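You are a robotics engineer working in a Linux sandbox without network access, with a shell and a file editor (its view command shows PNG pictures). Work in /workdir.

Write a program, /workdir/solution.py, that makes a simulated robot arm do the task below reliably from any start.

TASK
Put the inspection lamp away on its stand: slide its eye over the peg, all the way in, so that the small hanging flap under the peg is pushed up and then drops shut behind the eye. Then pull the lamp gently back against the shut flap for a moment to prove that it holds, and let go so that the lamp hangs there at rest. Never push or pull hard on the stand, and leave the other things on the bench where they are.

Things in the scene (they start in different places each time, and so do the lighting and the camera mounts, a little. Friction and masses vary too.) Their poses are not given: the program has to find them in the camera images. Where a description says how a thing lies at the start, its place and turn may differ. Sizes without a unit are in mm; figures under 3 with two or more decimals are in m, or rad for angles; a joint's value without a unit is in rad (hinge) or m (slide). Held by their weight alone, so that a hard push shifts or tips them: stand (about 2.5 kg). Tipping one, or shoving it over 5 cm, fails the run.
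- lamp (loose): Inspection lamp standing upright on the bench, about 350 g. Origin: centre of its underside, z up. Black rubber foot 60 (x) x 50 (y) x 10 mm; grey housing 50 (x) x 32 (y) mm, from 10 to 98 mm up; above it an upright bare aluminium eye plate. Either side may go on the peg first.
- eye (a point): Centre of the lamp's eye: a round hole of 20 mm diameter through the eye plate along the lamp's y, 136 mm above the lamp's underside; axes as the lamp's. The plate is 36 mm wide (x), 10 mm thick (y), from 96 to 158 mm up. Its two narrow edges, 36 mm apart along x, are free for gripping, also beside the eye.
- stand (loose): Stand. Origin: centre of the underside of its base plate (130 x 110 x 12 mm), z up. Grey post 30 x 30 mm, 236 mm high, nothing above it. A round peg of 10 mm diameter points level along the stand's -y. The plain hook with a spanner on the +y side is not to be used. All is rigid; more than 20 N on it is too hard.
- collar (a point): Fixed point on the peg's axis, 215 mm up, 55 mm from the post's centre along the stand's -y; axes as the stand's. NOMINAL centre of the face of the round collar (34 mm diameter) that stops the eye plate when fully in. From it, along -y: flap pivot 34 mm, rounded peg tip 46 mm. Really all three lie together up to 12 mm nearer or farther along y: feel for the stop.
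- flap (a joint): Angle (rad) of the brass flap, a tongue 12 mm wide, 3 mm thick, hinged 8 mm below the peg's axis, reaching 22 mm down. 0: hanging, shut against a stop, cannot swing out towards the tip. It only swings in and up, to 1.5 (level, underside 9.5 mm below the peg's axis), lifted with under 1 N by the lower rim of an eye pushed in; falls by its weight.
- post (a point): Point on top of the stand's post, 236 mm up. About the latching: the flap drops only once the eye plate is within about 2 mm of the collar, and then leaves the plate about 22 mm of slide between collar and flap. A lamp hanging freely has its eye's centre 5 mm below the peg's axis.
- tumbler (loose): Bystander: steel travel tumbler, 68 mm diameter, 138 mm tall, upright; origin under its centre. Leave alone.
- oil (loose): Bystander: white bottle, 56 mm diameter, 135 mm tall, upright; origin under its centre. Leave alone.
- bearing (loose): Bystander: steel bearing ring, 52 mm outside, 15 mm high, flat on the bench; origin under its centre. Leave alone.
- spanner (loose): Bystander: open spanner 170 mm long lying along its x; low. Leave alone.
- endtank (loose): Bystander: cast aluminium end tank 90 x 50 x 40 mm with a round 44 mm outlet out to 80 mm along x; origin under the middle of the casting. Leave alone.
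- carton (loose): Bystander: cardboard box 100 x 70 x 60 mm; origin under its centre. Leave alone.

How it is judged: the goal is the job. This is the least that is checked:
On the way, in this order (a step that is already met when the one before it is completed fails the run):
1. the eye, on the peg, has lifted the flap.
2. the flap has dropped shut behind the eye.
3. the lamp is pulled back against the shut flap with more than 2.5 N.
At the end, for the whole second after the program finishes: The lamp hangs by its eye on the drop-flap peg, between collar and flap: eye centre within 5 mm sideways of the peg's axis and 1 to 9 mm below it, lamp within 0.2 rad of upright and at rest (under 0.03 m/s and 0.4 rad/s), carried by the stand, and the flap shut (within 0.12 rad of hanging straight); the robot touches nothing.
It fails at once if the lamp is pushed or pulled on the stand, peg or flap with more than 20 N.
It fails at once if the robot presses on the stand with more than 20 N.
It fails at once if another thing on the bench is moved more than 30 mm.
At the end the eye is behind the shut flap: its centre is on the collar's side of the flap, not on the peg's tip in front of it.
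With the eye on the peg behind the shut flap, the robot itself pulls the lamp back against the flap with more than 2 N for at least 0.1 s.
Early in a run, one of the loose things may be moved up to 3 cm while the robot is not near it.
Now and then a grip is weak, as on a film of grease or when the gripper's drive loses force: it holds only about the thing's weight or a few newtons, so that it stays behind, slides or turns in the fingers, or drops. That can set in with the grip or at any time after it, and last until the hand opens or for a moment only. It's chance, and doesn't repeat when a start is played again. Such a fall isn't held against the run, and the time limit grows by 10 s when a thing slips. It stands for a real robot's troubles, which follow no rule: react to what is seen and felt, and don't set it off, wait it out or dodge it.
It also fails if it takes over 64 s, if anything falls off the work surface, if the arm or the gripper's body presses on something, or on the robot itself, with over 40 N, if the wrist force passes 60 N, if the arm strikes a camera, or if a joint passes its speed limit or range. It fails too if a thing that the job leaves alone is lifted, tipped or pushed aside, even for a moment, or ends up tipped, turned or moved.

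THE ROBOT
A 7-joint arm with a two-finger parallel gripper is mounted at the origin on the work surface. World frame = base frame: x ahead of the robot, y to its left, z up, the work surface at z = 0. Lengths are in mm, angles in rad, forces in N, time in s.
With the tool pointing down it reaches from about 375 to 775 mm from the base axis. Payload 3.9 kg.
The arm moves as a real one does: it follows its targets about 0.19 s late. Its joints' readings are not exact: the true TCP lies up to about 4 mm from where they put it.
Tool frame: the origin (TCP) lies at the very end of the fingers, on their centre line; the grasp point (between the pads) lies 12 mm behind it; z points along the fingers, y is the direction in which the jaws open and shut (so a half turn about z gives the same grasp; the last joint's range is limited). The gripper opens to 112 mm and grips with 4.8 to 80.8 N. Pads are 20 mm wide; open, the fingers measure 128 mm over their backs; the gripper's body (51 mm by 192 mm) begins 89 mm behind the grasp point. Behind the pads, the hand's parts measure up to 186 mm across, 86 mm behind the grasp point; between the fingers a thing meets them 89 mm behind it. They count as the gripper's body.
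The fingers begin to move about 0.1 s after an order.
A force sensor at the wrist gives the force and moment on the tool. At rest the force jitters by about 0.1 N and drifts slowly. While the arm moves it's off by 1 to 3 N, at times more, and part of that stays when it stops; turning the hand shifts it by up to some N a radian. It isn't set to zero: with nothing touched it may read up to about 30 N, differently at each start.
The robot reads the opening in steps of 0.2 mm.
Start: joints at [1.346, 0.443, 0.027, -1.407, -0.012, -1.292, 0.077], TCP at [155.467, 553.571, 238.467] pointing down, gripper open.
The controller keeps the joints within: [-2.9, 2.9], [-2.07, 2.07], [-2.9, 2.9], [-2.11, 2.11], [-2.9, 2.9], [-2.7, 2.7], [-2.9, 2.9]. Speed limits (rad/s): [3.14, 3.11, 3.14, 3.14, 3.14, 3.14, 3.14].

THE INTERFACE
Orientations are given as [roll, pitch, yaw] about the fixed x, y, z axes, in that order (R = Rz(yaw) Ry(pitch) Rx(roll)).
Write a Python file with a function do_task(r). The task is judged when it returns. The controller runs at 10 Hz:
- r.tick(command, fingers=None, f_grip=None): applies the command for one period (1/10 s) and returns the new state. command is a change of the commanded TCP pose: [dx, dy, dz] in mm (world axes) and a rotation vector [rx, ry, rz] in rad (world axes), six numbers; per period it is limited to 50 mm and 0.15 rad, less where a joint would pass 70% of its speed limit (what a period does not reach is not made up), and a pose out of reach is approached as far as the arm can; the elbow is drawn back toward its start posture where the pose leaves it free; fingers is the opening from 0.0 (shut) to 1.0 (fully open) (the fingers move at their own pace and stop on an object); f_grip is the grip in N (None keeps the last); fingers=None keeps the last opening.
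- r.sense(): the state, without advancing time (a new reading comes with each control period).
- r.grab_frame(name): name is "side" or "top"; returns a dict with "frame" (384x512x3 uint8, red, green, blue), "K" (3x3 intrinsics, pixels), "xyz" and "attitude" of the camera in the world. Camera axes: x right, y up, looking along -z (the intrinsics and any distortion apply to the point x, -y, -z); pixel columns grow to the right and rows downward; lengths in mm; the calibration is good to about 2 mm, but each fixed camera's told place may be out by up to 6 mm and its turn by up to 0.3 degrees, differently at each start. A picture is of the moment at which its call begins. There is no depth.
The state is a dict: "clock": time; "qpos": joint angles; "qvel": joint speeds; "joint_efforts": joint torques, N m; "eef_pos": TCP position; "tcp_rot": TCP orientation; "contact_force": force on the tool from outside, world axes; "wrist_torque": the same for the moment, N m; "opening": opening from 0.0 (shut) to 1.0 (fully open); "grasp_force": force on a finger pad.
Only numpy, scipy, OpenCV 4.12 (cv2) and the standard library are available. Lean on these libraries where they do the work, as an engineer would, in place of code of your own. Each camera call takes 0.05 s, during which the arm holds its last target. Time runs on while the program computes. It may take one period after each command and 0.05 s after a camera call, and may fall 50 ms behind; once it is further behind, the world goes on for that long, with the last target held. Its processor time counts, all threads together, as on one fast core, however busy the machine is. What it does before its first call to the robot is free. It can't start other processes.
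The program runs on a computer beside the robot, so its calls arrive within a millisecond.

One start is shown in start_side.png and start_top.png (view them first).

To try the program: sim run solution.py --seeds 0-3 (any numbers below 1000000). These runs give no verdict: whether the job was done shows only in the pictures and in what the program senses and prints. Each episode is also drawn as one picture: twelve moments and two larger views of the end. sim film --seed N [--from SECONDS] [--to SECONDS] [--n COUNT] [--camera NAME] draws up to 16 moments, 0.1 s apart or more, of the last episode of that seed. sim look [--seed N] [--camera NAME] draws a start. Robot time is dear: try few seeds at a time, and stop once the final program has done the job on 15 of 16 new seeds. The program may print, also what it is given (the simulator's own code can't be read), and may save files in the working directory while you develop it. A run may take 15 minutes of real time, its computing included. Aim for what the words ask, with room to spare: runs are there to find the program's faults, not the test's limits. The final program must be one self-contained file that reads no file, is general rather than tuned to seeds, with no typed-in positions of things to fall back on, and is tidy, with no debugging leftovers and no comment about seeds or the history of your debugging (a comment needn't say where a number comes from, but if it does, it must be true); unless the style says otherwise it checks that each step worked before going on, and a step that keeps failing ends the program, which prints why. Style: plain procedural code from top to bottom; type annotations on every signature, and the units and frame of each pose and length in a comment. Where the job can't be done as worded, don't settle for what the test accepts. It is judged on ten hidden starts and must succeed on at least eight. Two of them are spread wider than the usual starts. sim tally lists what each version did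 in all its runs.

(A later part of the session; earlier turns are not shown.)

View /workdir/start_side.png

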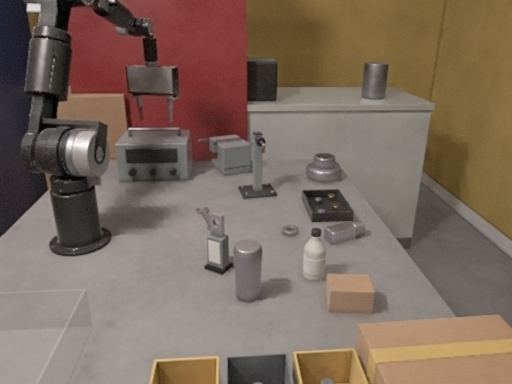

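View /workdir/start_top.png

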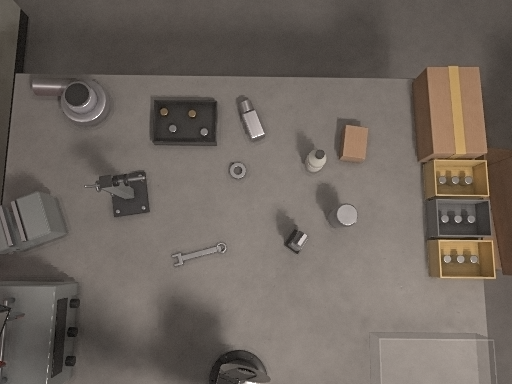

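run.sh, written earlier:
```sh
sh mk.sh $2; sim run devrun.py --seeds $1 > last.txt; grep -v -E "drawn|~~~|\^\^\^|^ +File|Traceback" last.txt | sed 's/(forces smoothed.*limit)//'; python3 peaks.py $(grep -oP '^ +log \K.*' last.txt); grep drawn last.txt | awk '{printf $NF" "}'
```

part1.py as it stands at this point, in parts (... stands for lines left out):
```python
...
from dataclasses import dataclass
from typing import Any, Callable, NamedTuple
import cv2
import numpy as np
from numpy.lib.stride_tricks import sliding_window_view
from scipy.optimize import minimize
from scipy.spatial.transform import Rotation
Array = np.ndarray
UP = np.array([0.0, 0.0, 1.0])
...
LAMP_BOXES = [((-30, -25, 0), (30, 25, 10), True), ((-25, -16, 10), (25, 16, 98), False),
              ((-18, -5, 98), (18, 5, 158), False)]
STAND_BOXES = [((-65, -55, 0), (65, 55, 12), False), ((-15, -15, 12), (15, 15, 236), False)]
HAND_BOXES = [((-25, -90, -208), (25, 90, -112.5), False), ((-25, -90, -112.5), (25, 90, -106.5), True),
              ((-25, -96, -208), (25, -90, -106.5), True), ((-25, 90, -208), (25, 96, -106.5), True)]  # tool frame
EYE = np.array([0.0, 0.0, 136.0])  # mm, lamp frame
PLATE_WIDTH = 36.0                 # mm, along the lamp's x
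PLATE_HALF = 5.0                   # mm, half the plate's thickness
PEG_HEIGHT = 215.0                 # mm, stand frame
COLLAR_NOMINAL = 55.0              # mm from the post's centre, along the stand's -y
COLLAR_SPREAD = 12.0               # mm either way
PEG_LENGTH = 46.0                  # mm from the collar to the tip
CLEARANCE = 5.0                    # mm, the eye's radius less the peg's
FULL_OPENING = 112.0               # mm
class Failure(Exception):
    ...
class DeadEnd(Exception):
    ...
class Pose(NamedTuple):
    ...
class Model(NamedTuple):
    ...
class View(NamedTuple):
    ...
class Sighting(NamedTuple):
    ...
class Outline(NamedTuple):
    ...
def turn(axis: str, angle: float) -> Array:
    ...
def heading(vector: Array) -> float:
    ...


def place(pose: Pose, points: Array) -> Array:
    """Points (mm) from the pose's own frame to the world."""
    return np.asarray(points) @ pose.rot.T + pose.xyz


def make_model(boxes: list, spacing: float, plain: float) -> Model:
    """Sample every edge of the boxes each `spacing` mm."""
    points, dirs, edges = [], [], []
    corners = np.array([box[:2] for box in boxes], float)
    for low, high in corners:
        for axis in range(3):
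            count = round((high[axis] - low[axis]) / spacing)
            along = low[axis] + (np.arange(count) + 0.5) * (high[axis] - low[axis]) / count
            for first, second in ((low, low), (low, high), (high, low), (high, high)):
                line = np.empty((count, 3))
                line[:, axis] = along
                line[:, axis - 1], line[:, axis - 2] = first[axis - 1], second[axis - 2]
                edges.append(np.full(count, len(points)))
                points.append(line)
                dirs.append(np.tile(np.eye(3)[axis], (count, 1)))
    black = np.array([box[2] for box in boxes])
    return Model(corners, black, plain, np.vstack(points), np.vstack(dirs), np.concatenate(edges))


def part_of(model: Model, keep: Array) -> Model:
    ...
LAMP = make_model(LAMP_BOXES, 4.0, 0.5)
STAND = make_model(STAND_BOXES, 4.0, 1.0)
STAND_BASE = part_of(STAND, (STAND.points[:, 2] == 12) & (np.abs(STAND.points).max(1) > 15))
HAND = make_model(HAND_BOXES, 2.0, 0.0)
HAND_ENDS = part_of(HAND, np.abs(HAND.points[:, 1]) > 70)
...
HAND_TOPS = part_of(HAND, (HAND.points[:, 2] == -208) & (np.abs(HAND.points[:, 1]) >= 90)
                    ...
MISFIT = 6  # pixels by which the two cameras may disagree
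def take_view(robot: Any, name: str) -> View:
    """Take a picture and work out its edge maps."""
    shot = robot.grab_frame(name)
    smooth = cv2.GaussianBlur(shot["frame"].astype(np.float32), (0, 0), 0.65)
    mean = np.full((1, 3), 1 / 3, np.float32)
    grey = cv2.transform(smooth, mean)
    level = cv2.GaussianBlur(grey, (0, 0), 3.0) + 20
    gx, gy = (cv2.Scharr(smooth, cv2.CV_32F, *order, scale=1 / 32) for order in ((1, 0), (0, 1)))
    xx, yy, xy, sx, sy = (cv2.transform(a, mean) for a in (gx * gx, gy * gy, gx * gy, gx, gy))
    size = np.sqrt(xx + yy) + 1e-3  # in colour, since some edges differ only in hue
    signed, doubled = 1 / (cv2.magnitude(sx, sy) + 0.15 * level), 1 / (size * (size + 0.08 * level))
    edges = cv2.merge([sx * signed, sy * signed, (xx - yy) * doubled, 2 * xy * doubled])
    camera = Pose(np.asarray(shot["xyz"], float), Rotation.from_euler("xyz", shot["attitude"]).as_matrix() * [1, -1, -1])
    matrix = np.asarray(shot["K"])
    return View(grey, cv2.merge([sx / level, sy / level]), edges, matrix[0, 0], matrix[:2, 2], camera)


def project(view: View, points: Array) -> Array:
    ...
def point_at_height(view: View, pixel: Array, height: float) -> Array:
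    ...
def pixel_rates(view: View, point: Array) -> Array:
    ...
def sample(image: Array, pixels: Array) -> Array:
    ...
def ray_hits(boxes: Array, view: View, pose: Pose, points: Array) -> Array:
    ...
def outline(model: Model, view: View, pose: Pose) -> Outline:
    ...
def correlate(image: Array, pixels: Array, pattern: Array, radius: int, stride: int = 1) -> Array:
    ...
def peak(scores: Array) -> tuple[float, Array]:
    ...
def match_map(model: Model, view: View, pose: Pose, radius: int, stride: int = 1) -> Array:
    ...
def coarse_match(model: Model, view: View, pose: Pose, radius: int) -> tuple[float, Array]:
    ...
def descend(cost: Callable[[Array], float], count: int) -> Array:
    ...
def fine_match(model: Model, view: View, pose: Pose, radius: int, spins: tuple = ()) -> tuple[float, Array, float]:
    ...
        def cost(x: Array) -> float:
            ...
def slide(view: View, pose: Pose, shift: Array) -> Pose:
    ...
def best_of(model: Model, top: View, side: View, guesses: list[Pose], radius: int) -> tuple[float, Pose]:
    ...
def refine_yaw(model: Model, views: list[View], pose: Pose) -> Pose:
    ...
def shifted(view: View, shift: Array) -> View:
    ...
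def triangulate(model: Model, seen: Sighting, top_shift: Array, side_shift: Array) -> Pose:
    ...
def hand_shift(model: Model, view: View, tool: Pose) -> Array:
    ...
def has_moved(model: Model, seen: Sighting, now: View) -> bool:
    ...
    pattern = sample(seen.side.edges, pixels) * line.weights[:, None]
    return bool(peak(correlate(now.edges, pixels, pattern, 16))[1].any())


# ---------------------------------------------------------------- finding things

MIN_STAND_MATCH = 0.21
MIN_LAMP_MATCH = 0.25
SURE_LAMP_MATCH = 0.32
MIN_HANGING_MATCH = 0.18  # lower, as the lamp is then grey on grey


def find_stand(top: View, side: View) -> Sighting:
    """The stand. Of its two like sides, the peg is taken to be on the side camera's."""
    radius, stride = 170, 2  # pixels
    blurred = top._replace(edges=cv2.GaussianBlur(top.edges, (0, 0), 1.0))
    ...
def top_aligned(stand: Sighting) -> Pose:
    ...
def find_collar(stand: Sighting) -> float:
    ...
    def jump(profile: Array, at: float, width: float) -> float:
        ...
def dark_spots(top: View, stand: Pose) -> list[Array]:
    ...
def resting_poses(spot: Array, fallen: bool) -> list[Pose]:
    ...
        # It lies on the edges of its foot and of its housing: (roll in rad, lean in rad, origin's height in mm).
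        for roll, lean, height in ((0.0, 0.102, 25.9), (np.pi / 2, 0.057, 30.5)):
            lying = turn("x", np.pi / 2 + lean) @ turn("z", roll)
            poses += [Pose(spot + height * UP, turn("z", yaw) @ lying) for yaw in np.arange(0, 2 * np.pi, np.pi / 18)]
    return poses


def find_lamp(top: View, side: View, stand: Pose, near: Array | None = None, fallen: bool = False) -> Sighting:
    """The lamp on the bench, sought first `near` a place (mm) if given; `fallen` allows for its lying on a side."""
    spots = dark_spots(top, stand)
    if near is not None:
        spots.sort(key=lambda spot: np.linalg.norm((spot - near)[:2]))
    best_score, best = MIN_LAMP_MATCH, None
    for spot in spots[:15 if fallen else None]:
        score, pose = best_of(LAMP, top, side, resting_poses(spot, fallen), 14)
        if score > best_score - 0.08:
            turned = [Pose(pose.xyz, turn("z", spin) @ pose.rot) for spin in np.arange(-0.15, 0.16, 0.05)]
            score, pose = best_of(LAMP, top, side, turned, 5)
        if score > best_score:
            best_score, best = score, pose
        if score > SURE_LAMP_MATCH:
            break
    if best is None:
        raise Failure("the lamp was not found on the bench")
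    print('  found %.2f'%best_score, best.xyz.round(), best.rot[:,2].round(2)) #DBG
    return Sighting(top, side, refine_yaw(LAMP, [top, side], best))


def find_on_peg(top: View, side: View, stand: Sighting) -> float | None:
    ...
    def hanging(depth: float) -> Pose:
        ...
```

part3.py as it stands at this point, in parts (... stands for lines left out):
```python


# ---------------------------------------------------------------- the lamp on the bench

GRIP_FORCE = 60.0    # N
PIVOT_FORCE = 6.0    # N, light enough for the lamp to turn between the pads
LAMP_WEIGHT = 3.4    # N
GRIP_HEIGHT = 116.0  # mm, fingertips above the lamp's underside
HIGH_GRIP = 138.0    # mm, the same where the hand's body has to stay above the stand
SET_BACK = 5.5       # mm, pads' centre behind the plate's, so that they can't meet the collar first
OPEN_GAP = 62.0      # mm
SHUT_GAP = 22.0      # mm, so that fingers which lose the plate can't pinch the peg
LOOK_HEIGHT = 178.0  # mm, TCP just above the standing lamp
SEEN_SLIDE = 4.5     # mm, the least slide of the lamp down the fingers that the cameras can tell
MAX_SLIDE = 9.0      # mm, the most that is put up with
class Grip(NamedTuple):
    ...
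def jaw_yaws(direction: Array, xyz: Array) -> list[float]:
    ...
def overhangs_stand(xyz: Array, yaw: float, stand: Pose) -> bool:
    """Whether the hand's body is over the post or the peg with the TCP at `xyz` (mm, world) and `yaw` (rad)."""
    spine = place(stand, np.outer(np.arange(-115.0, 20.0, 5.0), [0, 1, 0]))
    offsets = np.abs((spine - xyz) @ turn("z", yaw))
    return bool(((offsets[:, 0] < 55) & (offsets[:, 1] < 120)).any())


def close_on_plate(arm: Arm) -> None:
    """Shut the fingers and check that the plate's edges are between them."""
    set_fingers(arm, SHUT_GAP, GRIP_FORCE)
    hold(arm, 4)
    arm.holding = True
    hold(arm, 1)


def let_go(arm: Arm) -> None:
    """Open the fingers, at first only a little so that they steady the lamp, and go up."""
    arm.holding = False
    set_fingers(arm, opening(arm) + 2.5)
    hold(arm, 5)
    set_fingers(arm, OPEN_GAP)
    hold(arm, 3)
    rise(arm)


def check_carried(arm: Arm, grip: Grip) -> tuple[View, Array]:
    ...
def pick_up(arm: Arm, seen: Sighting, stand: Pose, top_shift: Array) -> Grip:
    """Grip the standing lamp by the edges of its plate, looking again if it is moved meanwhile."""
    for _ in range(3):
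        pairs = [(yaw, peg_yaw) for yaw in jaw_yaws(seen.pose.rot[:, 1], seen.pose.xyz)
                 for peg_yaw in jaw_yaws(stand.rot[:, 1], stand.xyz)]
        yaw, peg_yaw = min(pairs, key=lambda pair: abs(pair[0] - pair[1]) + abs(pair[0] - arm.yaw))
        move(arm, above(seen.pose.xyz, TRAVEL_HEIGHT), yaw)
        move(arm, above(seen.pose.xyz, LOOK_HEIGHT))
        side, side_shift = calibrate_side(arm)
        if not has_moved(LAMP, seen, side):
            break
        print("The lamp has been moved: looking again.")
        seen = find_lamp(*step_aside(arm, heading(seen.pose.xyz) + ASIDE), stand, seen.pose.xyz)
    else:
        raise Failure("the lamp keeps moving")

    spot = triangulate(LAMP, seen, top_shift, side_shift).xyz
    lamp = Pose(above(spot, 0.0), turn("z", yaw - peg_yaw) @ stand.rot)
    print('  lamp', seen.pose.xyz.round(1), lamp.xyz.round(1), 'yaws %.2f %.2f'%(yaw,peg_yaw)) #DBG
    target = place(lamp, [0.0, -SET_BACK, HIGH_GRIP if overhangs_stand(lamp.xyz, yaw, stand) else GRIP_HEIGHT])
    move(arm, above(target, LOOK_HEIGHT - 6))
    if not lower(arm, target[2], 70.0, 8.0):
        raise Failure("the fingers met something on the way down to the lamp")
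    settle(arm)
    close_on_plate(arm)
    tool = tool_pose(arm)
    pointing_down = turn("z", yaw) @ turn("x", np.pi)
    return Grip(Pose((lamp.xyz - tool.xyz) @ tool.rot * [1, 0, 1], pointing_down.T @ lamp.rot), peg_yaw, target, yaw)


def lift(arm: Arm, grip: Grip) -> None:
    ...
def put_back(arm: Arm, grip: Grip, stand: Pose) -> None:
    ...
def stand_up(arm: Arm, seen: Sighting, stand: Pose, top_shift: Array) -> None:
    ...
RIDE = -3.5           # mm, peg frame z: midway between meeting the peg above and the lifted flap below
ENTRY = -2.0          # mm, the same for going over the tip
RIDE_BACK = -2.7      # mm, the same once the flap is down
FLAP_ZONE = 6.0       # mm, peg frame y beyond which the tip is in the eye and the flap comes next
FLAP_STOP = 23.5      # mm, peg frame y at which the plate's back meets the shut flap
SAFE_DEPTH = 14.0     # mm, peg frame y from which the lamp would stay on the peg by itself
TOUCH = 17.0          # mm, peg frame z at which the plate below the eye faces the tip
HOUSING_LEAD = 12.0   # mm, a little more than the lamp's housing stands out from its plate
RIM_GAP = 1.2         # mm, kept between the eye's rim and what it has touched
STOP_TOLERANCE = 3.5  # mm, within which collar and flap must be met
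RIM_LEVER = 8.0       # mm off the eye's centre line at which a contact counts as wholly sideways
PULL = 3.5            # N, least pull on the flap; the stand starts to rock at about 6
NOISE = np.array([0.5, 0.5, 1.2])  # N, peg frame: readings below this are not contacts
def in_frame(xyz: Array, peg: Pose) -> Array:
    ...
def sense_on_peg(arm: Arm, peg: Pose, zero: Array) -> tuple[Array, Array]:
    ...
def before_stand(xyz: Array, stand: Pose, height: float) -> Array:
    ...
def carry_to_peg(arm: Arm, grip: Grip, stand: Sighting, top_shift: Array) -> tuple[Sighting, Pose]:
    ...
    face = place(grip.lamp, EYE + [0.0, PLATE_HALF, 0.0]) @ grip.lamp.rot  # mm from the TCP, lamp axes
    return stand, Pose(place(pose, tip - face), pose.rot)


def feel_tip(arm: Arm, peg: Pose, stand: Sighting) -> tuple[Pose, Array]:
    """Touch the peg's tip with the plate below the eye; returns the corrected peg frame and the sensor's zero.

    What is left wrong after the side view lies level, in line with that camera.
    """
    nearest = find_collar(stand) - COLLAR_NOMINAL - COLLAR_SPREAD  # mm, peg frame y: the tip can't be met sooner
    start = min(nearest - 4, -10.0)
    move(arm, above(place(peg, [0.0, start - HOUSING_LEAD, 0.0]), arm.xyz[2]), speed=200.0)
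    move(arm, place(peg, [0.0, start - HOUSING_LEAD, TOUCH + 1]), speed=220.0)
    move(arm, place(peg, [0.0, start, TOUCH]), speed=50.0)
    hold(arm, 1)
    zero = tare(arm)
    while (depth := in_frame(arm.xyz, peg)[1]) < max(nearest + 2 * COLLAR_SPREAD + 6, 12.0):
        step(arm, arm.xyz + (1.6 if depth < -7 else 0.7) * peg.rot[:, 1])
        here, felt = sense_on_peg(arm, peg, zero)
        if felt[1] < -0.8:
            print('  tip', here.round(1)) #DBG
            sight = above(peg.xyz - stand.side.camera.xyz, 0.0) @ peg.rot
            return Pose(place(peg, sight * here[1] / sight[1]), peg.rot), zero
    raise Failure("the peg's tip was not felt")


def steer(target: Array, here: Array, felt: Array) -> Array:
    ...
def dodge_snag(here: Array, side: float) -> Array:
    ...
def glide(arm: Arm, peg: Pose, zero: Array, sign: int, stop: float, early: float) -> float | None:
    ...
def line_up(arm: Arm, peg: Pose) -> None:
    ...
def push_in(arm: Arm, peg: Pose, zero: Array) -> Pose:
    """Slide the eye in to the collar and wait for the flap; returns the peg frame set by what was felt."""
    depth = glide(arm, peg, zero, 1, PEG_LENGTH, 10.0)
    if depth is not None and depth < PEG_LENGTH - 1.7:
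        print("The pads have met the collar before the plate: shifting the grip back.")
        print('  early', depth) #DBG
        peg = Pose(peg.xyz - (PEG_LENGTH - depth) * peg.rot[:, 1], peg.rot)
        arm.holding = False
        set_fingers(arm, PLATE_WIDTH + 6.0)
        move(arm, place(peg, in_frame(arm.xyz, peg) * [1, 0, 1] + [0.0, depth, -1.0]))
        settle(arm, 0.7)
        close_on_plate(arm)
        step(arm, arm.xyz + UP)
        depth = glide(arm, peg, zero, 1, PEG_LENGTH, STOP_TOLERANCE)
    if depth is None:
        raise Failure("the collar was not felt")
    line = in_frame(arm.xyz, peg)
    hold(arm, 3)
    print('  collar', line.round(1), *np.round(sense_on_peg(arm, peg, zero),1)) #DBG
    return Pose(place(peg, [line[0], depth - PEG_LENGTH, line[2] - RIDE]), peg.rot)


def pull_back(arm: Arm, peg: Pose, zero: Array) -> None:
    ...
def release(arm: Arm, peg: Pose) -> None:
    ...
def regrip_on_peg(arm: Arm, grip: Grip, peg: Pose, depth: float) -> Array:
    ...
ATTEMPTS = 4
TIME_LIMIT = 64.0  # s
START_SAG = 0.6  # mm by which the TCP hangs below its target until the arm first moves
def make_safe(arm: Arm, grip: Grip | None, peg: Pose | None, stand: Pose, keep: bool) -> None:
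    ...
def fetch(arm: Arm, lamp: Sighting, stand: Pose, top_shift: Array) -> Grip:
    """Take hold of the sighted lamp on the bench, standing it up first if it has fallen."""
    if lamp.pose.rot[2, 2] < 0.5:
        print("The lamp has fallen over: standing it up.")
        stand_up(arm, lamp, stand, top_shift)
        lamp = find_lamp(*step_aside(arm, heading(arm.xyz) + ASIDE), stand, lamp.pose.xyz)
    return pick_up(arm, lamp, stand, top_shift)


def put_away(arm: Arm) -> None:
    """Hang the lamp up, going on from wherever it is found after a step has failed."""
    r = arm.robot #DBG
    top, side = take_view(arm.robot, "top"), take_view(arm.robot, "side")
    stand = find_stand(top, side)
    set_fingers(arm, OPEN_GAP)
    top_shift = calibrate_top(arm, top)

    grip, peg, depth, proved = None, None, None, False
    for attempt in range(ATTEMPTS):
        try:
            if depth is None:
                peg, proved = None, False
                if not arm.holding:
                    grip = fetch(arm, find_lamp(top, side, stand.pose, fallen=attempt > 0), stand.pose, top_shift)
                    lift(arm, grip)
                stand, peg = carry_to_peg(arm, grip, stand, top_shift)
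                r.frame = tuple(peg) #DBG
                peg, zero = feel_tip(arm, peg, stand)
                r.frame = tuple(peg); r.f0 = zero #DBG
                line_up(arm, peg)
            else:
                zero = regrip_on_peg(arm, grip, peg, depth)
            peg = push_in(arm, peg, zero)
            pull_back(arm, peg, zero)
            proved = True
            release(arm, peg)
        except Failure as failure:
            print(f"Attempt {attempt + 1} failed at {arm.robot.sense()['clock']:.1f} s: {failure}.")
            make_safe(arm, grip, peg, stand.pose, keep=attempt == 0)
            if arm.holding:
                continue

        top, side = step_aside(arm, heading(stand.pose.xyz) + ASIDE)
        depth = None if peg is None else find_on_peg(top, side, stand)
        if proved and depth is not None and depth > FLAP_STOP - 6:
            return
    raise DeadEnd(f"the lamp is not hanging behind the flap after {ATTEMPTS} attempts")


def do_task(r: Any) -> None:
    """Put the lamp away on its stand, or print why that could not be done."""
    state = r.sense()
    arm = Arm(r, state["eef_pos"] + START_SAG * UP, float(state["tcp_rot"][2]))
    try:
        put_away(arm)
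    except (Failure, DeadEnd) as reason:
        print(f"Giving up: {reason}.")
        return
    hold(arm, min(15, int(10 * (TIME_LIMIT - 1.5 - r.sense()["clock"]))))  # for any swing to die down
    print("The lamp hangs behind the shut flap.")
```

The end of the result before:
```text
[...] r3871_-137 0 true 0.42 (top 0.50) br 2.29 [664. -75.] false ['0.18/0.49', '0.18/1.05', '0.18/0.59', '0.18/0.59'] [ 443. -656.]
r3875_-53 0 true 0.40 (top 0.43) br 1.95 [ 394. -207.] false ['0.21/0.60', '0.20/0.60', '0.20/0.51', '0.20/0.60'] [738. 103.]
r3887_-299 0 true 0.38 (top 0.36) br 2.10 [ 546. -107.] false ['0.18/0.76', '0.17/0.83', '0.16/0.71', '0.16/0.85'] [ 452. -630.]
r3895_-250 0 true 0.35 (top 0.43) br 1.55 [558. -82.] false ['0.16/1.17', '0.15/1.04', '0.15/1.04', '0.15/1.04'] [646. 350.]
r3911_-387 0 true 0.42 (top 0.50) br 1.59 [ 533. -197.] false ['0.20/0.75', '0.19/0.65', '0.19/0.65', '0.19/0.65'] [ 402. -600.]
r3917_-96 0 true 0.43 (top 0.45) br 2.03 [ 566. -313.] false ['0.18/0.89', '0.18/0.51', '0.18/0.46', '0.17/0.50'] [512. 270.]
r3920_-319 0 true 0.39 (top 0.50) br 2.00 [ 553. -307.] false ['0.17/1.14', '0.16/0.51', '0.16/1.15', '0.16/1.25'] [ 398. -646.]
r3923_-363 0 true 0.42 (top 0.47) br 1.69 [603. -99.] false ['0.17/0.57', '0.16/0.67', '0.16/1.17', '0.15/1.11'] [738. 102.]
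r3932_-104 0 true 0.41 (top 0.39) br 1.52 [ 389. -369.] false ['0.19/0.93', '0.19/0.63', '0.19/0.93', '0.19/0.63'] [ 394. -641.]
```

```bash
cd /workdir && python3 - <<'E'
def rep(a,b):
    global s
    assert s.count(a)==1,a
    s=s.replace(a,b)
s=open('part1.py').read()
rep("MIN_LAMP_MATCH = 0.25\n","MIN_LAMP_MATCH = 0.21     # reached even if a bystander hides the lamp from the side\n")
rep("MIN_HANGING_MATCH = 0.18  # lower, as","MIN_HANGING_MATCH = 0.18  # low, as")
rep('''    camera = Pose(np.asarray(shot["xyz"], float), Rotation.from_euler("xyz", shot["attitude"]).as_matrix() * [1, -1, -1])
''','''    attitude = Rotation.from_euler("xyz", shot["attitude"]).as_matrix()
    camera = Pose(np.asarray(shot["xyz"], float), attitude * [1, -1, -1])
''')
rep('''def find_lamp(''','''def plate_shines(top: View, pose: Pose) -> bool:
    """Whether it is brighter than the bench where the bare top of a lamp's plate at this pose would be."""
    grid = np.stack(np.meshgrid([-10.0, 0.0, 10.0], [-3.0, 0.0, 3.0], [158.0]), -1).reshape(3, 3, 3)  # mm, lamp frame
    return bool(sample(top.grey, project(top, place(pose, grid))).mean(1).max() > np.median(top.grey[::8, ::8]))


def find_lamp(''')
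rep('''    for spot in spots[:15 if fallen else None]:
        score, pose = best_of(LAMP, top, side, resting_poses(spot, fallen), 14)
        if score > best_score - 0.08:''','''    for rank, spot in enumerate(spots):
        score, pose = best_of(LAMP, top, side, resting_poses(spot, fallen and rank < 15), 14)
        if score > best_score - 0.06:''')
rep('''        if score > best_score:
            best_score''','''        if is_upright(pose) and not plate_shines(top, pose):
            score -= 0.07
        if score > best_score:
            best_score''')
rep('''def make_model(''','''def is_upright(pose: Pose) -> bool:
    """Whether the pose's z axis points more up than sideways."""
    return bool(pose.rot[2, 2] > 0.7)


def make_model(''')
open('part1.py','w').write(s)

s=open('part3.py').read()
rep("if lamp.pose.rot[2, 2] < 0.5:","if not is_upright(lamp.pose):")
old=s[s.index('def close_on_plate'):s.index('def let_go')]
rep(old,'''def close_on_plate(arm: Arm) -> Pose:
    """Shut the fingers and check that the plate's edges are between them; returns the TCP's pose then.

    A hard squeeze drives the lamp downwards, so its weight is taken off its support first.
    """
    set_fingers(arm, SHUT_GAP, FIRST_FORCE)
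    hold(arm, 4)
    arm.holding = True
    tool = tool_pose(arm)
    step(arm, arm.xyz + (RIDE + CLEARANCE) * UP)
    hold(arm, 1)
    set_fingers(arm, SHUT_GAP, GRIP_FORCE)
    hold(arm, 2)
    return tool


''')
rep('''GRIP_FORCE = 60.0    # N
''','''GRIP_FORCE = 60.0    # N
FIRST_FORCE = 18.0   # N, enough to lift the lamp
UNSEAT = 1.5         # mm by which the lamp is raised before the full squeeze
''')
rep("(RIDE + CLEARANCE) * UP","UNSEAT * UP")
rep('''    close_on_plate(arm)
    tool = tool_pose(arm)
    pointing''','''    tool = close_on_plate(arm)
    pointing''')
rep('''        close_on_plate(arm)
        step(arm, arm.xyz + UP)
''','''        close_on_plate(arm)
''')
rep("[0.0, depth, -1.0]","[0.0, depth, -UNSEAT]")
rep('''    close_on_plate(arm)
    step(arm, place(peg, [0.0, depth, RIDE]))
''','''    close_on_plate(arm)
''')
rep('''            return Pose(place(peg, sight * here[1] / sight[1]), peg.rot), zero''','''            across = np.clip(here[1], -2.0, 2.0) * sight[0] / sight[1]
            return Pose(place(peg, [across, here[1], 0.0]), peg.rot), zero''')
rep("sight = above(peg.xyz - stand.side.camera.xyz, 0.0) @ peg.rot","sight = (peg.xyz - stand.side.camera.xyz) @ peg.rot")
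rep('''What is left wrong after the side view lies level, in line with that camera.''','''A small error is taken to lie in line with the side camera, and any more in the peg's length.''')
old=s[s.index('def put_away'):s.index('def do_task')]
rep(old,'''def put_away(arm: Arm) -> None:
    """Hang the lamp up, going on from wherever it is found after a step has failed."""
    r = arm.robot #DBG
    top, side = take_view(arm.robot, "top"), take_view(arm.robot, "side")
    stand = find_stand(top, side)
    set_fingers(arm, OPEN_GAP)
    top_shift = calibrate_top(arm, top)

    grip, peg, seen_peg, proved = None, None, None, False
    left_at = None  # mm, world: where the hand last let go
    depth = None    # mm, peg frame y of the lamp if it hangs on the peg
    for attempt in range(ATTEMPTS):
        try:
            if depth is None:
                peg, proved = None, False
                if not arm.holding:
                    lamp = find_lamp(top, side, stand.pose, left_at, fallen=grip is not None or attempt > 0)
                    grip = fetch(arm, lamp, stand.pose, top_shift)
                    lift(arm, grip)
                stand, seen_peg = carry_to_peg(arm, grip, stand, top_shift)
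                peg = seen_peg
                r.frame = tuple(peg) #DBG
                peg, zero = feel_tip(arm, peg, stand)
                r.frame = tuple(peg); r.f0 = zero #DBG
                line_up(arm, peg)
            else:
                zero = regrip_on_peg(arm, grip, peg, depth)
            peg = push_in(arm, peg, zero)
            pull_back(arm, peg, zero)
            proved = True
            release(arm, peg)
        except Failure as failure:
            print(f"Attempt {attempt + 1} failed at {arm.robot.sense()['clock']:.1f} s: {failure}.")
            make_safe(arm, grip, peg, stand.pose, keep=attempt == 0)
            if arm.holding:
                continue

        left_at = arm.xyz
        top, side = step_aside(arm, heading(stand.pose.xyz) + ASIDE)
        depth = None if peg is None else find_on_peg(top, side, stand)
        if depth is not None:
            depth += in_frame(seen_peg.xyz, peg)[1]  # from the tip as seen to the tip as felt
            print('  depth %.1f'%depth) #DBG
            if proved and depth > FLAP_STOP - 6:
                return
    raise DeadEnd(f"the lamp is not hanging behind the flap after {ATTEMPTS} attempts")


'''.replace("grip is not None or attempt > 0","attempt > 0"))
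open('part3.py','w').write(s)
E
cat injB.py; cat > injC.py <<'E'
_pb=pull_back
_n=[0]
def pull_back(arm,peg,zero):
    _n[0]+=1
    if _n[0]==1:
        step(arm, place(peg, [0.0, PEG_LENGTH - 2, RIDE_BACK])); move(arm,place(peg,[0,32,RIDE]),speed=15.)
        raise Failure('injected')
    _pb(arm,peg,zero)
E
cat > injD.py <<'E'
_gl=glide
_n=[0]
def glide(arm,peg,zero,sign,stop,early):
    _n[0]+=1
    if _n[0]==1:
        move(arm,place(peg,[0,8,-2.5]),speed=15.); return None
    return _gl(arm,peg,zero,sign,stop,early)
E
sh run.sh 34 injC.py | grep -v -E "^ +(hand|printed|stands|inhand)"; sh run.sh 35 injD.py | grep -v -E "^ +(hand|printed|stands|inhand)"
```

```text

_cc,_pb,_k=check_carried,pull_back,[0,0]
def check_carried(arm,grip):
    o=_cc(arm,grip); _k[0]+=1
    if _k[0]==2: raise Failure('INJECTED slide')
    return o
def pull_back(arm,peg,zero):
    _k[1]+=1
    if _k[1]==1:
        glide(arm,peg,zero,-1,FLAP_STOP); raise Failure('INJECTED weak pull')
    _pb(arm,peg,zero)
seed 34: ran (49.41 s, 2.36 s of it while the program computed)
  peaks : {'wrist_N': 10.2, 'joint_speed': 0.43}
      found 0.26 [ 479. -101.    0.] [0. 0. 1.]
    The lamp has been moved: looking again.
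      found 0.25 [466. -89.   0.] [0. 0. 1.]
      lamp [466.2 -88.6   0. ] [468.  -83.4   0. ] yaws 1.77 1.70
      stand [419.8 163.    0. ] [418.9 169.1  -2. ] 0.13 50.0
      tip [-0.3 -3.9 16.7]
    The pads have met the collar before the plate: shifting the grip back.
      early 44.11164757108138
      collar [ 1.1 44.9 -3.5] [ 0.8 45.1 -3.9] [-0.8 -2.3 -0.3]
    Attempt 1 failed at 30.0 s: injected.
      onpeg 0.37 [-1.3 25.8  0. ]
      depth 32.6
      collar [ 0.  47.  -3.5] [ 0.1 46.9 -3.5] [ 0.3 -4.8  0.4]
      flap [ 1.2 24.6 -3.3] [0.3 5.8 0.3]
      onpeg 0.39 [-0.8 28.4  0. ]
      depth 34.4
    The lamp hangs behind the shut flap.
    END t=48.1
    log 3659_-135
1 run
3659_-135 set_fingers@0.8 calibrate_top@0.9 fetch@4.6 lift@13.4 carry_to_peg@15.3 feel_tip@16.3[0.7 3.2 1.4] line_up@19.5 push_in@20.3[2.3 6.  4.9] pull_back@28.7[0.7 1.8 0.4] make_safe@30.1 step_aside@31.7 regrip_on_peg@32.9[3.7 2.1 7.7] push_in@37.8[0.5 4.8 0.6] pull_back@40.1[1.3 5.8 2.7] release@42.6[1.7 6.  3.8] step_aside@45.5 hold@46.7
/workdir/pics/film_64_34.png 
seed 35: ran (47.88 s, 0.58 s of it while the program computed)
  peaks : {'wrist_N': 7.16, 'joint_speed': 0.48}
      found 0.43 [ 565. -146.    0.] [0. 0. 1.]
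      lamp [ 565.4 -146.4    0. ] [ 565.5 -144.5    0. ] yaws 0.10 -1.27
    The stand has been moved: looking again.
      stand [445.  226.8   0. ] [443.2 227.8   2.3] 0.30 47.0
      tip [ 0.3  1.7 17.1]
    Attempt 1 failed at 24.1 s: the collar was not felt.
      stand [445.  226.8   0. ] [442.7 227.8   2.1] 0.30 47.0
      tip [ 0.3  1.6 17. ]
      collar [ 0.  45.4 -3.5] [-0.1 45.8 -3.9] [-0.3 -3.8  2.3]
      flap [-0.5 23.3 -2.6] [0.9 5.6 1.4]
      onpeg 0.33 [ 1.8 37.7  0. ]
      depth 36.3
    The lamp hangs behind the shut flap.
    END t=46.6
    log 3821_-318
1 run
3821_-318 set_fingers@0.4 calibrate_top@0.5 fetch@3.8 lift@10.1 carry_to_peg@12.0 feel_tip@17.5[0.1 1.  0.9] line_up@21.5 push_in@22.3[0.1 0.2 0.6] make_safe@24.2 carry_to_peg@25.9 feel_tip@26.7[0.3 1.9 1.2] line_up@30.7 push_in@31.5[1.6 6.7 4. ] pull_back@37.6[1.5 5.6 1.7] release@40.6[0.9 5.6 3.6] step_aside@43.9 hold@45.2
/workdir/pics/film_65_35.png
```

```bash
cd /workdir && sed -i 's/The pads have met the collar before the plate: shifting the grip back./The stop came early, as when the pads meet the collar first: shifting the grip back./' part3.py; cat injA.py; sh run.sh 36 injA.py | grep -v -E "^ +(hand|printed|stands|inhand)"
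```

```bash
cd /workdir && sed -n '/^# -* the lamp on the bench/,$p' solution.py
```

```text

_n=[0]
def inject(s,st,c,f,g):
    if 'carry_to_peg' in st:
        _n[0]+=1
        if _n[0]==9: print('INJECT drop'); return c,0.42,g
    return c,f,g
seed 36: ran (62.92 s, 0.92 s of it while the program computed)
  peaks : {'wrist_N': 9.55, 'joint_speed': 0.54}
      found 0.42 [ 563. -284.    0.] [0. 0. 1.]
      lamp [ 563.  -283.5    0. ] [ 567.1 -278.6    0. ] yaws 1.62 1.51
    INJECT drop
    Attempt 1 failed at 11.5 s: the plate is not between the fingers (opening 43.1 mm).
      found 0.40 [ 619. -135.   30.] [ 0.99  0.12 -0.06]
    The lamp has fallen over: standing it up.
      pinch [ 619.2 -127.4   29.3] 10.181909009812665
      found 0.38 [ 584. -135.    0.] [0. 0. 1.]
      lamp [ 583.7 -135.5    0. ] [ 587.  -128.6    0. ] yaws 1.62 1.51
    The stand has been moved: looking again.
      stand [483.7 304.7   0. ] [4.859e+02 3.110e+02 4.000e-01] -0.09 59.0
      tip [ 0.1  1.4 17. ]
      collar [ 3.2 45.4 -3.5] [ 3.1 45.4 -3.5] [-0.  -3.7  1.4]
      flap [ 0.1 24.2 -2.3] [0.7 5.5 0.4]
      onpeg 0.35 [-0.2 34.6  0. ]
      depth 33.9
    The lamp hangs behind the shut flap.
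    END t=61.6
    log 3843_-91
1 run
3843_-91 set_fingers@0.5 calibrate_top@0.6 fetch@3.9 lift@8.7 carry_to_peg@10.6 make_safe@11.6 step_aside@12.9 fetch@15.5 lift@35.5 carry_to_peg@37.3 feel_tip@42.3[1.5 2.  2.1] line_up@45.6 push_in@46.4[1.2 3.7 1.4] pull_back@52.6[0.8 5.5 1.5] release@55.7[2.2 6.  4.8] step_aside@58.8 hold@60.2
/workdir/pics/film_66_36.png
```

```text
# ---------------------------------------------------------------- the lamp on the bench

GRIP_FORCE = 60.0    # N
FIRST_FORCE = 18.0   # N, enough to lift the lamp
UNSEAT = 1.5         # mm by which the lamp is raised before the full squeeze
PIVOT_FORCE = 6.0    # N, light enough for the lamp to turn between the pads
LAMP_WEIGHT = 3.4    # N
GRIP_HEIGHT = 116.0  # mm, fingertips above the lamp's underside
HIGH_GRIP = 138.0    # mm, the same where the hand's body has to stay above the stand
SET_BACK = 5.5       # mm, pads' centre behind the plate's, so that they can't meet the collar first
OPEN_GAP = 62.0      # mm
SHUT_GAP = 22.0      # mm, so that fingers which lose the plate can't pinch the peg
LOOK_HEIGHT = 178.0  # mm, TCP just above the standing lamp
SEEN_SLIDE = 4.5     # mm, the least slide of the lamp down the fingers that the cameras can tell
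MAX_SLIDE = 9.0      # mm, the most that is put up with


class Grip(NamedTuple):
    lamp: Pose      # mm, tool frame; the lamp's +y side goes on the peg first
    peg_yaw: float  # rad, tool yaw at which the lamp's axes are the stand's
    taken: Array    # mm, world: the TCP where the lamp was gripped
    yaw: float      # rad, tool yaw there


def jaw_yaws(direction: Array, xyz: Array) -> list[float]:
    """Tool yaws (rad) at `xyz` (mm), within the last joint's range, with the jaws square to a direction."""
    return [yaw for yaw in heading(direction) + np.pi * np.arange(-2, 3) if abs(yaw - heading(xyz)) < 2.4]


def overhangs_stand(xyz: Array, yaw: float, stand: Pose) -> bool:
    """Whether the hand's body is over the post or the peg with the TCP at `xyz` (mm, world) and `yaw` (rad)."""
    spine = place(stand, np.outer(np.arange(-115.0, 20.0, 5.0), [0, 1, 0]))
    offsets = np.abs((spine - xyz) @ turn("z", yaw))
    return bool(((offsets[:, 0] < 55) & (offsets[:, 1] < 120)).any())


def close_on_plate(arm: Arm) -> Pose:
    """Shut the fingers and check that the plate's edges are between them; returns the TCP's pose then.

    A hard squeeze drives the lamp downwards, so its weight is taken off its support first.
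    """
    set_fingers(arm, SHUT_GAP, FIRST_FORCE)
    hold(arm, 4)
    arm.holding = True
    tool = tool_pose(arm)
    step(arm, arm.xyz + UNSEAT * UP)
    hold(arm, 1)
    set_fingers(arm, SHUT_GAP, GRIP_FORCE)
    hold(arm, 2)
    return tool


def let_go(arm: Arm) -> None:
    """Open the fingers, at first only a little so that they steady the lamp, and go up."""
    arm.holding = False
    set_fingers(arm, opening(arm) + 2.5)
    hold(arm, 5)
    set_fingers(arm, OPEN_GAP)
    hold(arm, 3)
    rise(arm)


def check_carried(arm: Arm, grip: Grip) -> tuple[View, Array]:
    """Check from the side that the lamp has not slid in the fingers.

    Returns the view, and the pixels by which the eye is seen away from where the arm puts it.
    """
    side, hand = calibrate_side(arm)
    view, tool = shifted(side, hand), tool_pose(arm)
    slides = np.arange(-6.0, 45.0, 6.0)  # mm
    poses = [Pose(place(tool, grip.lamp.xyz) - slid * UP, tool.rot @ grip.lamp.rot) for slid in slides]
    scores = np.array([coarse_match(LAMP, view, pose, 1)[0] for pose in poses])
    best = int(np.argmax(scores + 0.06 * (slides < MAX_SLIDE)))
    shift = (fine_match(LAMP, view, poses[best], 1)[1]
             - slides[best] * pixel_rates(view, poses[best].xyz)[:, 2])
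    if slides[best] > MAX_SLIDE:
        raise Failure(f"the lamp has slid about {slides[best]:.0f} mm in the fingers")
    return side, hand + shift * [0, 1]  # sideways, the fingers centre the plate


def pick_up(arm: Arm, seen: Sighting, stand: Pose, top_shift: Array) -> Grip:
    """Grip the standing lamp by the edges of its plate, looking again if it is moved meanwhile."""
    for _ in range(3):
        pairs = [(yaw, peg_yaw) for yaw in jaw_yaws(seen.pose.rot[:, 1], seen.pose.xyz)
                 for peg_yaw in jaw_yaws(stand.rot[:, 1], stand.xyz)]
        yaw, peg_yaw = min(pairs, key=lambda pair: abs(pair[0] - pair[1]) + abs(pair[0] - arm.yaw))
        move(arm, above(seen.pose.xyz, TRAVEL_HEIGHT), yaw)
        move(arm, above(seen.pose.xyz, LOOK_HEIGHT))
        side, side_shift = calibrate_side(arm)
        if not has_moved(LAMP, seen, side):
            break
        print("The lamp has been moved: looking again.")
        seen = find_lamp(*step_aside(arm, heading(seen.pose.xyz) + ASIDE), stand, seen.pose.xyz)
    else:
        raise Failure("the lamp keeps moving")

    spot = triangulate(LAMP, seen, top_shift, side_shift).xyz
    lamp = Pose(above(spot, 0.0), turn("z", yaw - peg_yaw) @ stand.rot)
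    target = place(lamp, [0.0, -SET_BACK, HIGH_GRIP if overhangs_stand(lamp.xyz, yaw, stand) else GRIP_HEIGHT])
    move(arm, above(target, LOOK_HEIGHT - 6))
    if not lower(arm, target[2], 70.0, 8.0):
        raise Failure("the fingers met something on the way down to the lamp")
    settle(arm)
    tool = close_on_plate(arm)
    pointing_down = turn("z", yaw) @ turn("x", np.pi)
    return Grip(Pose((lamp.xyz - tool.xyz) @ tool.rot * [1, 0, 1], pointing_down.T @ lamp.rot), peg_yaw, target, yaw)


def lift(arm: Arm, grip: Grip) -> None:
    """Raise the lamp off the bench, check that it came along, and go on up until it clears the bystanders."""
    move(arm, arm.xyz + 25 * UP, speed=80.0)
    check_carried(arm, grip)
    move(arm, above(arm.xyz, TRAVEL_HEIGHT + grip.lamp.xyz[2] - GRIP_HEIGHT), speed=220.0)


def put_back(arm: Arm, grip: Grip, stand: Pose) -> None:
    """Stand the lamp where it was taken from, allowing for its having slid down the fingers."""
    if np.linalg.norm((arm.xyz - grip.taken)[:2]) > 5:
        move(arm, above(arm.xyz, TRAVEL_HEIGHT + 40), speed=CARRY_SPEED)
        move(arm, before_stand(grip.taken, stand, arm.xyz[2]), grip.yaw, CARRY_SPEED)
        move(arm, above(grip.taken, arm.xyz[2]), speed=CARRY_SPEED)
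        move(arm, grip.taken + 45 * UP, speed=CARRY_SPEED)
        hold(arm, 3)
    lower(arm, grip.taken[2], 22.0, 4.0)
    hold(arm, 2)


def stand_up(arm: Arm, seen: Sighting, stand: Pose, top_shift: Array) -> None:
    """Right the fallen lamp: pinch the end of its plate lightly and swing it up about its foot's edge."""
    pinch = np.array([0.0, 0.0, 146.0])  # mm, lamp frame
    end = place(seen.pose, pinch)
    yaw = min(jaw_yaws(seen.pose.rot[:, 2], end), key=lambda option: abs(option - arm.yaw))
    if overhangs_stand(end, yaw, stand) or not REACH[0] < np.hypot(*end[:2]) < REACH[1]:
        raise DeadEnd("the lamp has fallen where the hand can't get at it")
    set_fingers(arm, 14 + (PLATE_WIDTH if abs(seen.pose.rot[2, 0]) < 0.5 else 2 * PLATE_HALF))
    move(arm, above(end, TRAVEL_HEIGHT), yaw)
    move(arm, above(end, 150.0))
    lamp = triangulate(LAMP, seen, top_shift, calibrate_side(arm)[1])
    end, bench = place(lamp, pinch), lamp.xyz[2] - seen.pose.xyz[2]
    depth = 7.0  # mm, fingertips below the pinched point
    move(arm, above(end, 140.0))
    if not lower(arm, end[2] - depth, 45.0, 6.0) and arm.xyz[2] > end[2] + 2:
        rise(arm)
        raise DeadEnd("something is in the hand's way beside the fallen lamp")
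    settle(arm)
    set_fingers(arm, 0.0, PIVOT_FORCE)
    hold(arm, 8)
    if opening(arm) < PLATE_HALF:
        raise Failure("the fallen lamp's plate was missed")

    along = turn("z", heading(lamp.rot[:, 2]))[:, 0]  # level, from the foot towards the plate
    edge = above(lamp.xyz, bench) + 2 * along
    reach = np.linalg.norm(end - edge)
    first = np.arcsin((end[2] - bench) / reach)
    last = np.pi / 2 + np.arcsin(seen.pose.xyz[2] / reach)
    for u in np.linspace(0, 1, 26)[1:]:
        angle = first + (last - first) * u * u * (3 - 2 * u)
        step(arm, edge + reach * (np.cos(angle) * along + np.sin(angle) * UP) - depth * UP)
    hold(arm, 3)
    let_go(arm)


# ---------------------------------------------------------------- the lamp on the peg
# The "peg frame" has the stand's axes and holds TCP positions (mm): its origin is where the TCP is
# when the eye is centred on the peg's axis and the plate's leading face is level with the tip.

RIDE = -3.5           # mm, peg frame z: midway between meeting the peg above and the lifted flap below
ENTRY = -2.0          # mm, the same for going over the tip
RIDE_BACK = -2.7      # mm, the same once the flap is down
FLAP_ZONE = 6.0       # mm, peg frame y beyond which the tip is in the eye and the flap comes next
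FLAP_STOP = 23.5      # mm, peg frame y at which the plate's back meets the shut flap
SAFE_DEPTH = 14.0     # mm, peg frame y from which the lamp would stay on the peg by itself
TOUCH = 17.0          # mm, peg frame z at which the plate below the eye faces the tip
HOUSING_LEAD = 12.0   # mm, a little more than the lamp's housing stands out from its plate
RIM_GAP = 1.2         # mm, kept between the eye's rim and what it has touched
STOP_TOLERANCE = 3.5  # mm, within which collar and flap must be met
RIM_LEVER = 8.0       # mm off the eye's centre line at which a contact counts as wholly sideways
PULL = 3.5            # N, least pull on the flap; the stand starts to rock at about 6
NOISE = np.array([0.5, 0.5, 1.2])  # N, peg frame: readings below this are not contacts


def in_frame(xyz: Array, peg: Pose) -> Array:
    """A TCP position (mm) from the world to the peg frame."""
    return (xyz - peg.xyz) @ peg.rot


def sense_on_peg(arm: Arm, peg: Pose, zero: Array) -> tuple[Array, Array]:
    """The TCP's position (mm) and the force on the eye (N), both in the peg frame."""
    return in_frame(tool_pose(arm).xyz, peg), (wrench(arm) - zero) @ peg.rot


def before_stand(xyz: Array, stand: Pose, height: float) -> Array:
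    """The nearest place (mm, world) at `height` from which a held lamp can pass in front of the peg."""
    across, depth, _ = (xyz - stand.xyz) @ stand.rot
    return above(place(stand, [across, min(depth, -(COLLAR_NOMINAL + PEG_LENGTH + 75)), 0.0]), height)


def carry_to_peg(arm: Arm, grip: Grip, stand: Sighting, top_shift: Array) -> tuple[Sighting, Pose]:
    """Bring the lamp in front of the peg; returns the stand's latest sighting and the peg frame."""
    for _ in range(3):
        move(arm, before_stand(arm.xyz, stand.pose, arm.xyz[2]), speed=CARRY_SPEED)
        move(arm, before_stand(stand.pose.xyz, stand.pose, arm.xyz[2]), grip.peg_yaw, CARRY_SPEED)
        side, side_shift = check_carried(arm, grip)
        if not has_moved(STAND, stand, side):
            break
        print("The stand has been moved: looking again.")
        bearing, column = heading(stand.pose.xyz) - 0.65, project(side, stand.pose.xyz)[0]
        radius = max((400.0, 600.0),  # mm: whichever leaves the side camera the clearer view
                     key=lambda r: abs(project(side, turn("z", bearing) @ [r, 0.0, PEG_HEIGHT])[0] - column))
        stand = find_stand(*step_aside(arm, bearing, radius))
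    else:
        raise Failure("the stand keeps moving")

    pose = triangulate(STAND, stand, top_shift, side_shift)
    # The arm's error in height is much the same here as at the grip, so the bench gives the peg's
    # height better than the camera does, unless the lamp is seen to have slid down the fingers.
    pose = Pose(above(pose.xyz, pose.xyz[2] if pose.xyz[2] > SEEN_SLIDE else 0.0), pose.rot)
    tip = np.array([0.0, -(find_collar(stand) + PEG_LENGTH), PEG_HEIGHT])  # mm, stand frame
    face = place(grip.lamp, EYE + [0.0, PLATE_HALF, 0.0]) @ grip.lamp.rot  # mm from the TCP, lamp axes
    return stand, Pose(place(pose, tip - face), pose.rot)


def feel_tip(arm: Arm, peg: Pose, stand: Sighting) -> tuple[Pose, Array]:
    """Touch the peg's tip with the plate below the eye; returns the corrected peg frame and the sensor's zero.

    A small error is taken to lie in line with the side camera, and any more in the peg's length.
    """
    nearest = find_collar(stand) - COLLAR_NOMINAL - COLLAR_SPREAD  # mm, peg frame y: the tip can't be met sooner
    start = min(nearest - 4, -10.0)
    move(arm, above(place(peg, [0.0, start - HOUSING_LEAD, 0.0]), arm.xyz[2]), speed=200.0)
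    move(arm, place(peg, [0.0, start - HOUSING_LEAD, TOUCH + 1]), speed=220.0)
    move(arm, place(peg, [0.0, start, TOUCH]), speed=50.0)
    hold(arm, 1)
    zero = tare(arm)
    while (depth := in_frame(arm.xyz, peg)[1]) < max(nearest + 2 * COLLAR_SPREAD + 6, 12.0):
        step(arm, arm.xyz + (1.6 if depth < -7 else 0.7) * peg.rot[:, 1])
        here, felt = sense_on_peg(arm, peg, zero)
        if felt[1] < -0.8:
            sight = (peg.xyz - stand.side.camera.xyz) @ peg.rot
            across = np.clip(here[1], -2.0, 2.0) * sight[0] / sight[1]
            return Pose(place(peg, [across, here[1], 0.0]), peg.rot), zero
    raise Failure("the peg's tip was not felt")


def steer(target: Array, here: Array, felt: Array) -> Array:
    """The target (mm, peg frame) moved clear of whatever the eye's rim is rubbing on at `here`.

    The joints stick, so the force is slow to answer; the place of the contact is trusted instead.
    """
    push = (felt - np.clip(felt, -NOISE, NOISE)) * [1, 0, 1]
    if not push.any():
        return target
    away = push / np.linalg.norm(push)
    target = target + away * np.clip(RIM_GAP - (target - here) @ away, 0.0, 0.8)
    return np.clip(target, [-6.0, -np.inf, RIDE - 7.0], [6.0, np.inf, RIDE + 7.0])


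def dodge_snag(here: Array, side: float) -> Array:
    """A fresh target (mm, peg frame) after the plate has run into something at `here`.

    `side` says where on the rim that is, from -1 to +1 along the peg frame's x.
    """
    upward = 2.5 if here[1] < FLAP_ZONE else -1.2  # mm: over the tip, or under the flap's hinge
    return here + [2.0 * side, -3.0, upward * (1 - abs(side))]


def glide(arm: Arm, peg: Pose, zero: Array, sign: int, stop: float, early: float) -> float | None:
    """Slide the eye along the peg (`sign` +1 inwards) in one stroke, keeping its rim free.

    A stop is expected at peg frame y = `stop` (mm), or up to `early` mm before.
    Returns the y at which it was met, or None if it was not.
    """
    target, twists = in_frame(arm.xyz, peg), []
    sink = ENTRY - RIDE  # mm still to go down once the tip is in the eye
    for _ in range(110):
        here, felt = sense_on_peg(arm, peg, zero)
        twists.append(1000 * arm.robot.sense()["wrist_torque"][2])  # N mm, about the vertical
        remaining = sign * (stop - here[1])
        load = -sign * felt[1]
        blocking = load - 0.6 * np.hypot(felt[0], felt[2])  # N, beyond what rubbing explains
        if remaining < early and blocking > 1.2:
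            step(arm, arm.xyz - 0.6 * sign * peg.rot[:, 1])  # the arm lags its target
            return float(here[1])
        if remaining < -STOP_TOLERANCE or np.linalg.norm(felt) > 15:
            break
        if sign > 0 and here[1] < SAFE_DEPTH and blocking > 1.3:
            twist = np.mean(twists[-2:]) - np.median(twists[-20:])
            side = np.clip(twist / felt[1] / RIM_LEVER, -1.0, 1.0)
            if blocking > (2.0 if here[1] < FLAP_ZONE else 4.3) and target[1] > here[1]:
                target = dodge_snag(here, side)
                step(arm, place(peg, target))
                hold(arm, 2)
                continue
            felt[0] += side  # an eye that is off centre meets a corner of the flap, close to the hinge
        target = steer(target, here, felt)
        if 2 < here[1] < SAFE_DEPTH and sink > 0:
            sink = 0.0 if felt[2] > NOISE[2] else sink - 0.3
            target[2] -= 0.3
        speed = np.clip(2.0 * (remaining - 2), 3.5, 9.0 if here[1] < SAFE_DEPTH else 14.0)  # mm/s
        target[1] += sign * speed / 10 * np.clip((5.5 - load) / 3.5, -0.6, 1.0)
        step(arm, place(peg, target))
    return None


def line_up(arm: Arm, peg: Pose) -> None:
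    """Back off the tip and bring the eye level with it, far enough out for a steady run-up."""
    move(arm, place(peg, [0.0, -8.0, TOUCH]), speed=60.0)
    move(arm, place(peg, [0.0, -10.0, ENTRY]), speed=60.0)


def push_in(arm: Arm, peg: Pose, zero: Array) -> Pose:
    """Slide the eye in to the collar and wait for the flap; returns the peg frame set by what was felt."""
    depth = glide(arm, peg, zero, 1, PEG_LENGTH, 10.0)
    if depth is not None and depth < PEG_LENGTH - 1.7:
        print("The stop came early, as when the pads meet the collar first: shifting the grip back.")
        peg = Pose(peg.xyz - (PEG_LENGTH - depth) * peg.rot[:, 1], peg.rot)
        arm.holding = False
        set_fingers(arm, PLATE_WIDTH + 6.0)
        move(arm, place(peg, in_frame(arm.xyz, peg) * [1, 0, 1] + [0.0, depth, -UNSEAT]))
        settle(arm, 0.7)
        close_on_plate(arm)
        depth = glide(arm, peg, zero, 1, PEG_LENGTH, STOP_TOLERANCE)
    if depth is None:
        raise Failure("the collar was not felt")
    line = in_frame(arm.xyz, peg)
    hold(arm, 3)
    return Pose(place(peg, [line[0], depth - PEG_LENGTH, line[2] - RIDE]), peg.rot)


def pull_back(arm: Arm, peg: Pose, zero: Array) -> None:
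    """Draw the eye back to the shut flap and pull on it gently for a moment."""
    step(arm, place(peg, [0.0, PEG_LENGTH - 2, RIDE_BACK]))
    if glide(arm, peg, zero, -1, FLAP_STOP, STOP_TOLERANCE) is None:
        raise Failure("the flap was not felt behind the eye")
    pulled = 0  # periods
    for _ in range(30):
        here, felt = sense_on_peg(arm, peg, zero)
        pulled = pulled + 1 if felt[1] > PULL else 0
        if pulled == 4:
            return
        if here[1] < FLAP_STOP - 5:
            break
        step(arm, arm.xyz - (0.0 if pulled else 0.15) * peg.rot[:, 1])
    raise Failure("the pull on the flap did not build up")


def release(arm: Arm, peg: Pose) -> None:
    """Leave the lamp on the peg midway between collar and flap."""
    move(arm, place(peg, [0.0, FLAP_STOP + 2, RIDE_BACK]))
    move(arm, place(peg, [0.0, (FLAP_STOP + PEG_LENGTH) / 2, RIDE - 0.5]), speed=20.0)
    settle(arm, 0.8)
    let_go(arm)


def regrip_on_peg(arm: Arm, grip: Grip, peg: Pose, depth: float) -> Array:
    """Grip the lamp that hangs `depth` (mm) along the peg as it was gripped before; returns the sensor's zero."""
    target = place(peg, [0.0, depth, -CLEARANCE])
    move(arm, above(target, TRAVEL_HEIGHT), grip.peg_yaw)
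    move(arm, target + 55 * UP)
    settle(arm, 2.0)
    if not lower(arm, target[2], 40.0, 5.0):
        raise Failure("the fingers met something on the way down to the hanging lamp")
    settle(arm)
    zero = tare(arm) - LAMP_WEIGHT * UP
    close_on_plate(arm)
    return zero


# ---------------------------------------------------------------- the task

ATTEMPTS = 4
TIME_LIMIT = 64.0  # s
START_SAG = 0.6  # mm by which the TCP hangs below its target until the arm first moves


def make_safe(arm: Arm, grip: Grip | None, peg: Pose | None, stand: Pose, keep: bool) -> None:
    """After a failed step, leave the lamp on the peg if it is far enough on, or else on the bench.

    With `keep`, a lamp that is drawn back off the peg stays in the hand for another go.
    """
    try:
        here = None if peg is None else in_frame(tool_pose(arm).xyz, peg)
        if arm.holding and here is not None and here[1] >= SAFE_DEPTH:
            step(arm, tool_pose(arm).xyz)
        elif arm.holding:
            if here is not None:
                move(arm, place(peg, [here[0], min(here[1], 0.0) - 3 * HOUSING_LEAD, here[2]]), speed=60.0)
                if keep:
                    rise(arm)
                    return
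            put_back(arm, grip, stand)
    except Failure as failure:
        print(f"While setting the lamp down: {failure}.")
    let_go(arm)


def fetch(arm: Arm, lamp: Sighting, stand: Pose, top_shift: Array) -> Grip:
    """Take hold of the sighted lamp on the bench, standing it up first if it has fallen."""
    if not is_upright(lamp.pose):
        print("The lamp has fallen over: standing it up.")
        stand_up(arm, lamp, stand, top_shift)
        lamp = find_lamp(*step_aside(arm, heading(arm.xyz) + ASIDE), stand, lamp.pose.xyz)
    return pick_up(arm, lamp, stand, top_shift)


def put_away(arm: Arm) -> None:
    """Hang the lamp up, going on from wherever it is found after a step has failed."""
    top, side = take_view(arm.robot, "top"), take_view(arm.robot, "side")
    stand = find_stand(top, side)
    set_fingers(arm, OPEN_GAP)
    top_shift = calibrate_top(arm, top)

    grip, peg, seen_peg, proved = None, None, None, False
    left_at = None  # mm, world: where the hand last let go
    depth = None    # mm, peg frame y of the lamp if it hangs on the peg
    for attempt in range(ATTEMPTS):
        try:
            if depth is None:
                peg, proved = None, False
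                if not arm.holding:
                    lamp = find_lamp(top, side, stand.pose, left_at, fallen=attempt > 0)
                    grip = fetch(arm, lamp, stand.pose, top_shift)
                    lift(arm, grip)
                stand, seen_peg = carry_to_peg(arm, grip, stand, top_shift)
                peg = seen_peg
                peg, zero = feel_tip(arm, peg, stand)
                line_up(arm, peg)
            else:
                zero = regrip_on_peg(arm, grip, peg, depth)
            peg = push_in(arm, peg, zero)
            pull_back(arm, peg, zero)
            proved = True
            release(arm, peg)
        except Failure as failure:
            print(f"Attempt {attempt + 1} failed at {arm.robot.sense()['clock']:.1f} s: {failure}.")
            make_safe(arm, grip, peg, stand.pose, keep=attempt == 0)
            if arm.holding:
                continue

        left_at = arm.xyz
        top, side = step_aside(arm, heading(stand.pose.xyz) + ASIDE)
        depth = None if peg is None else find_on_peg(top, side, stand)
        if depth is not None:
            depth += in_frame(seen_peg.xyz, peg)[1]  # from the tip as seen to the tip as felt
            if proved and depth > FLAP_STOP - 6:
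                return
    raise DeadEnd(f"the lamp is not hanging behind the flap after {ATTEMPTS} attempts")


def do_task(r: Any) -> None:
    """Put the lamp away on its stand, or print why that could not be done."""
    state = r.sense()
    arm = Arm(r, state["eef_pos"] + START_SAG * UP, float(state["tcp_rot"][2]))
    try:
        put_away(arm)
    except (Failure, DeadEnd) as reason:
        print(f"Giving up: {reason}.")
        return
    hold(arm, min(15, int(10 * (TIME_LIMIT - 1.5 - r.sense()["clock"]))))  # for any swing to die down
    print("The lamp hangs behind the shut flap.")
```

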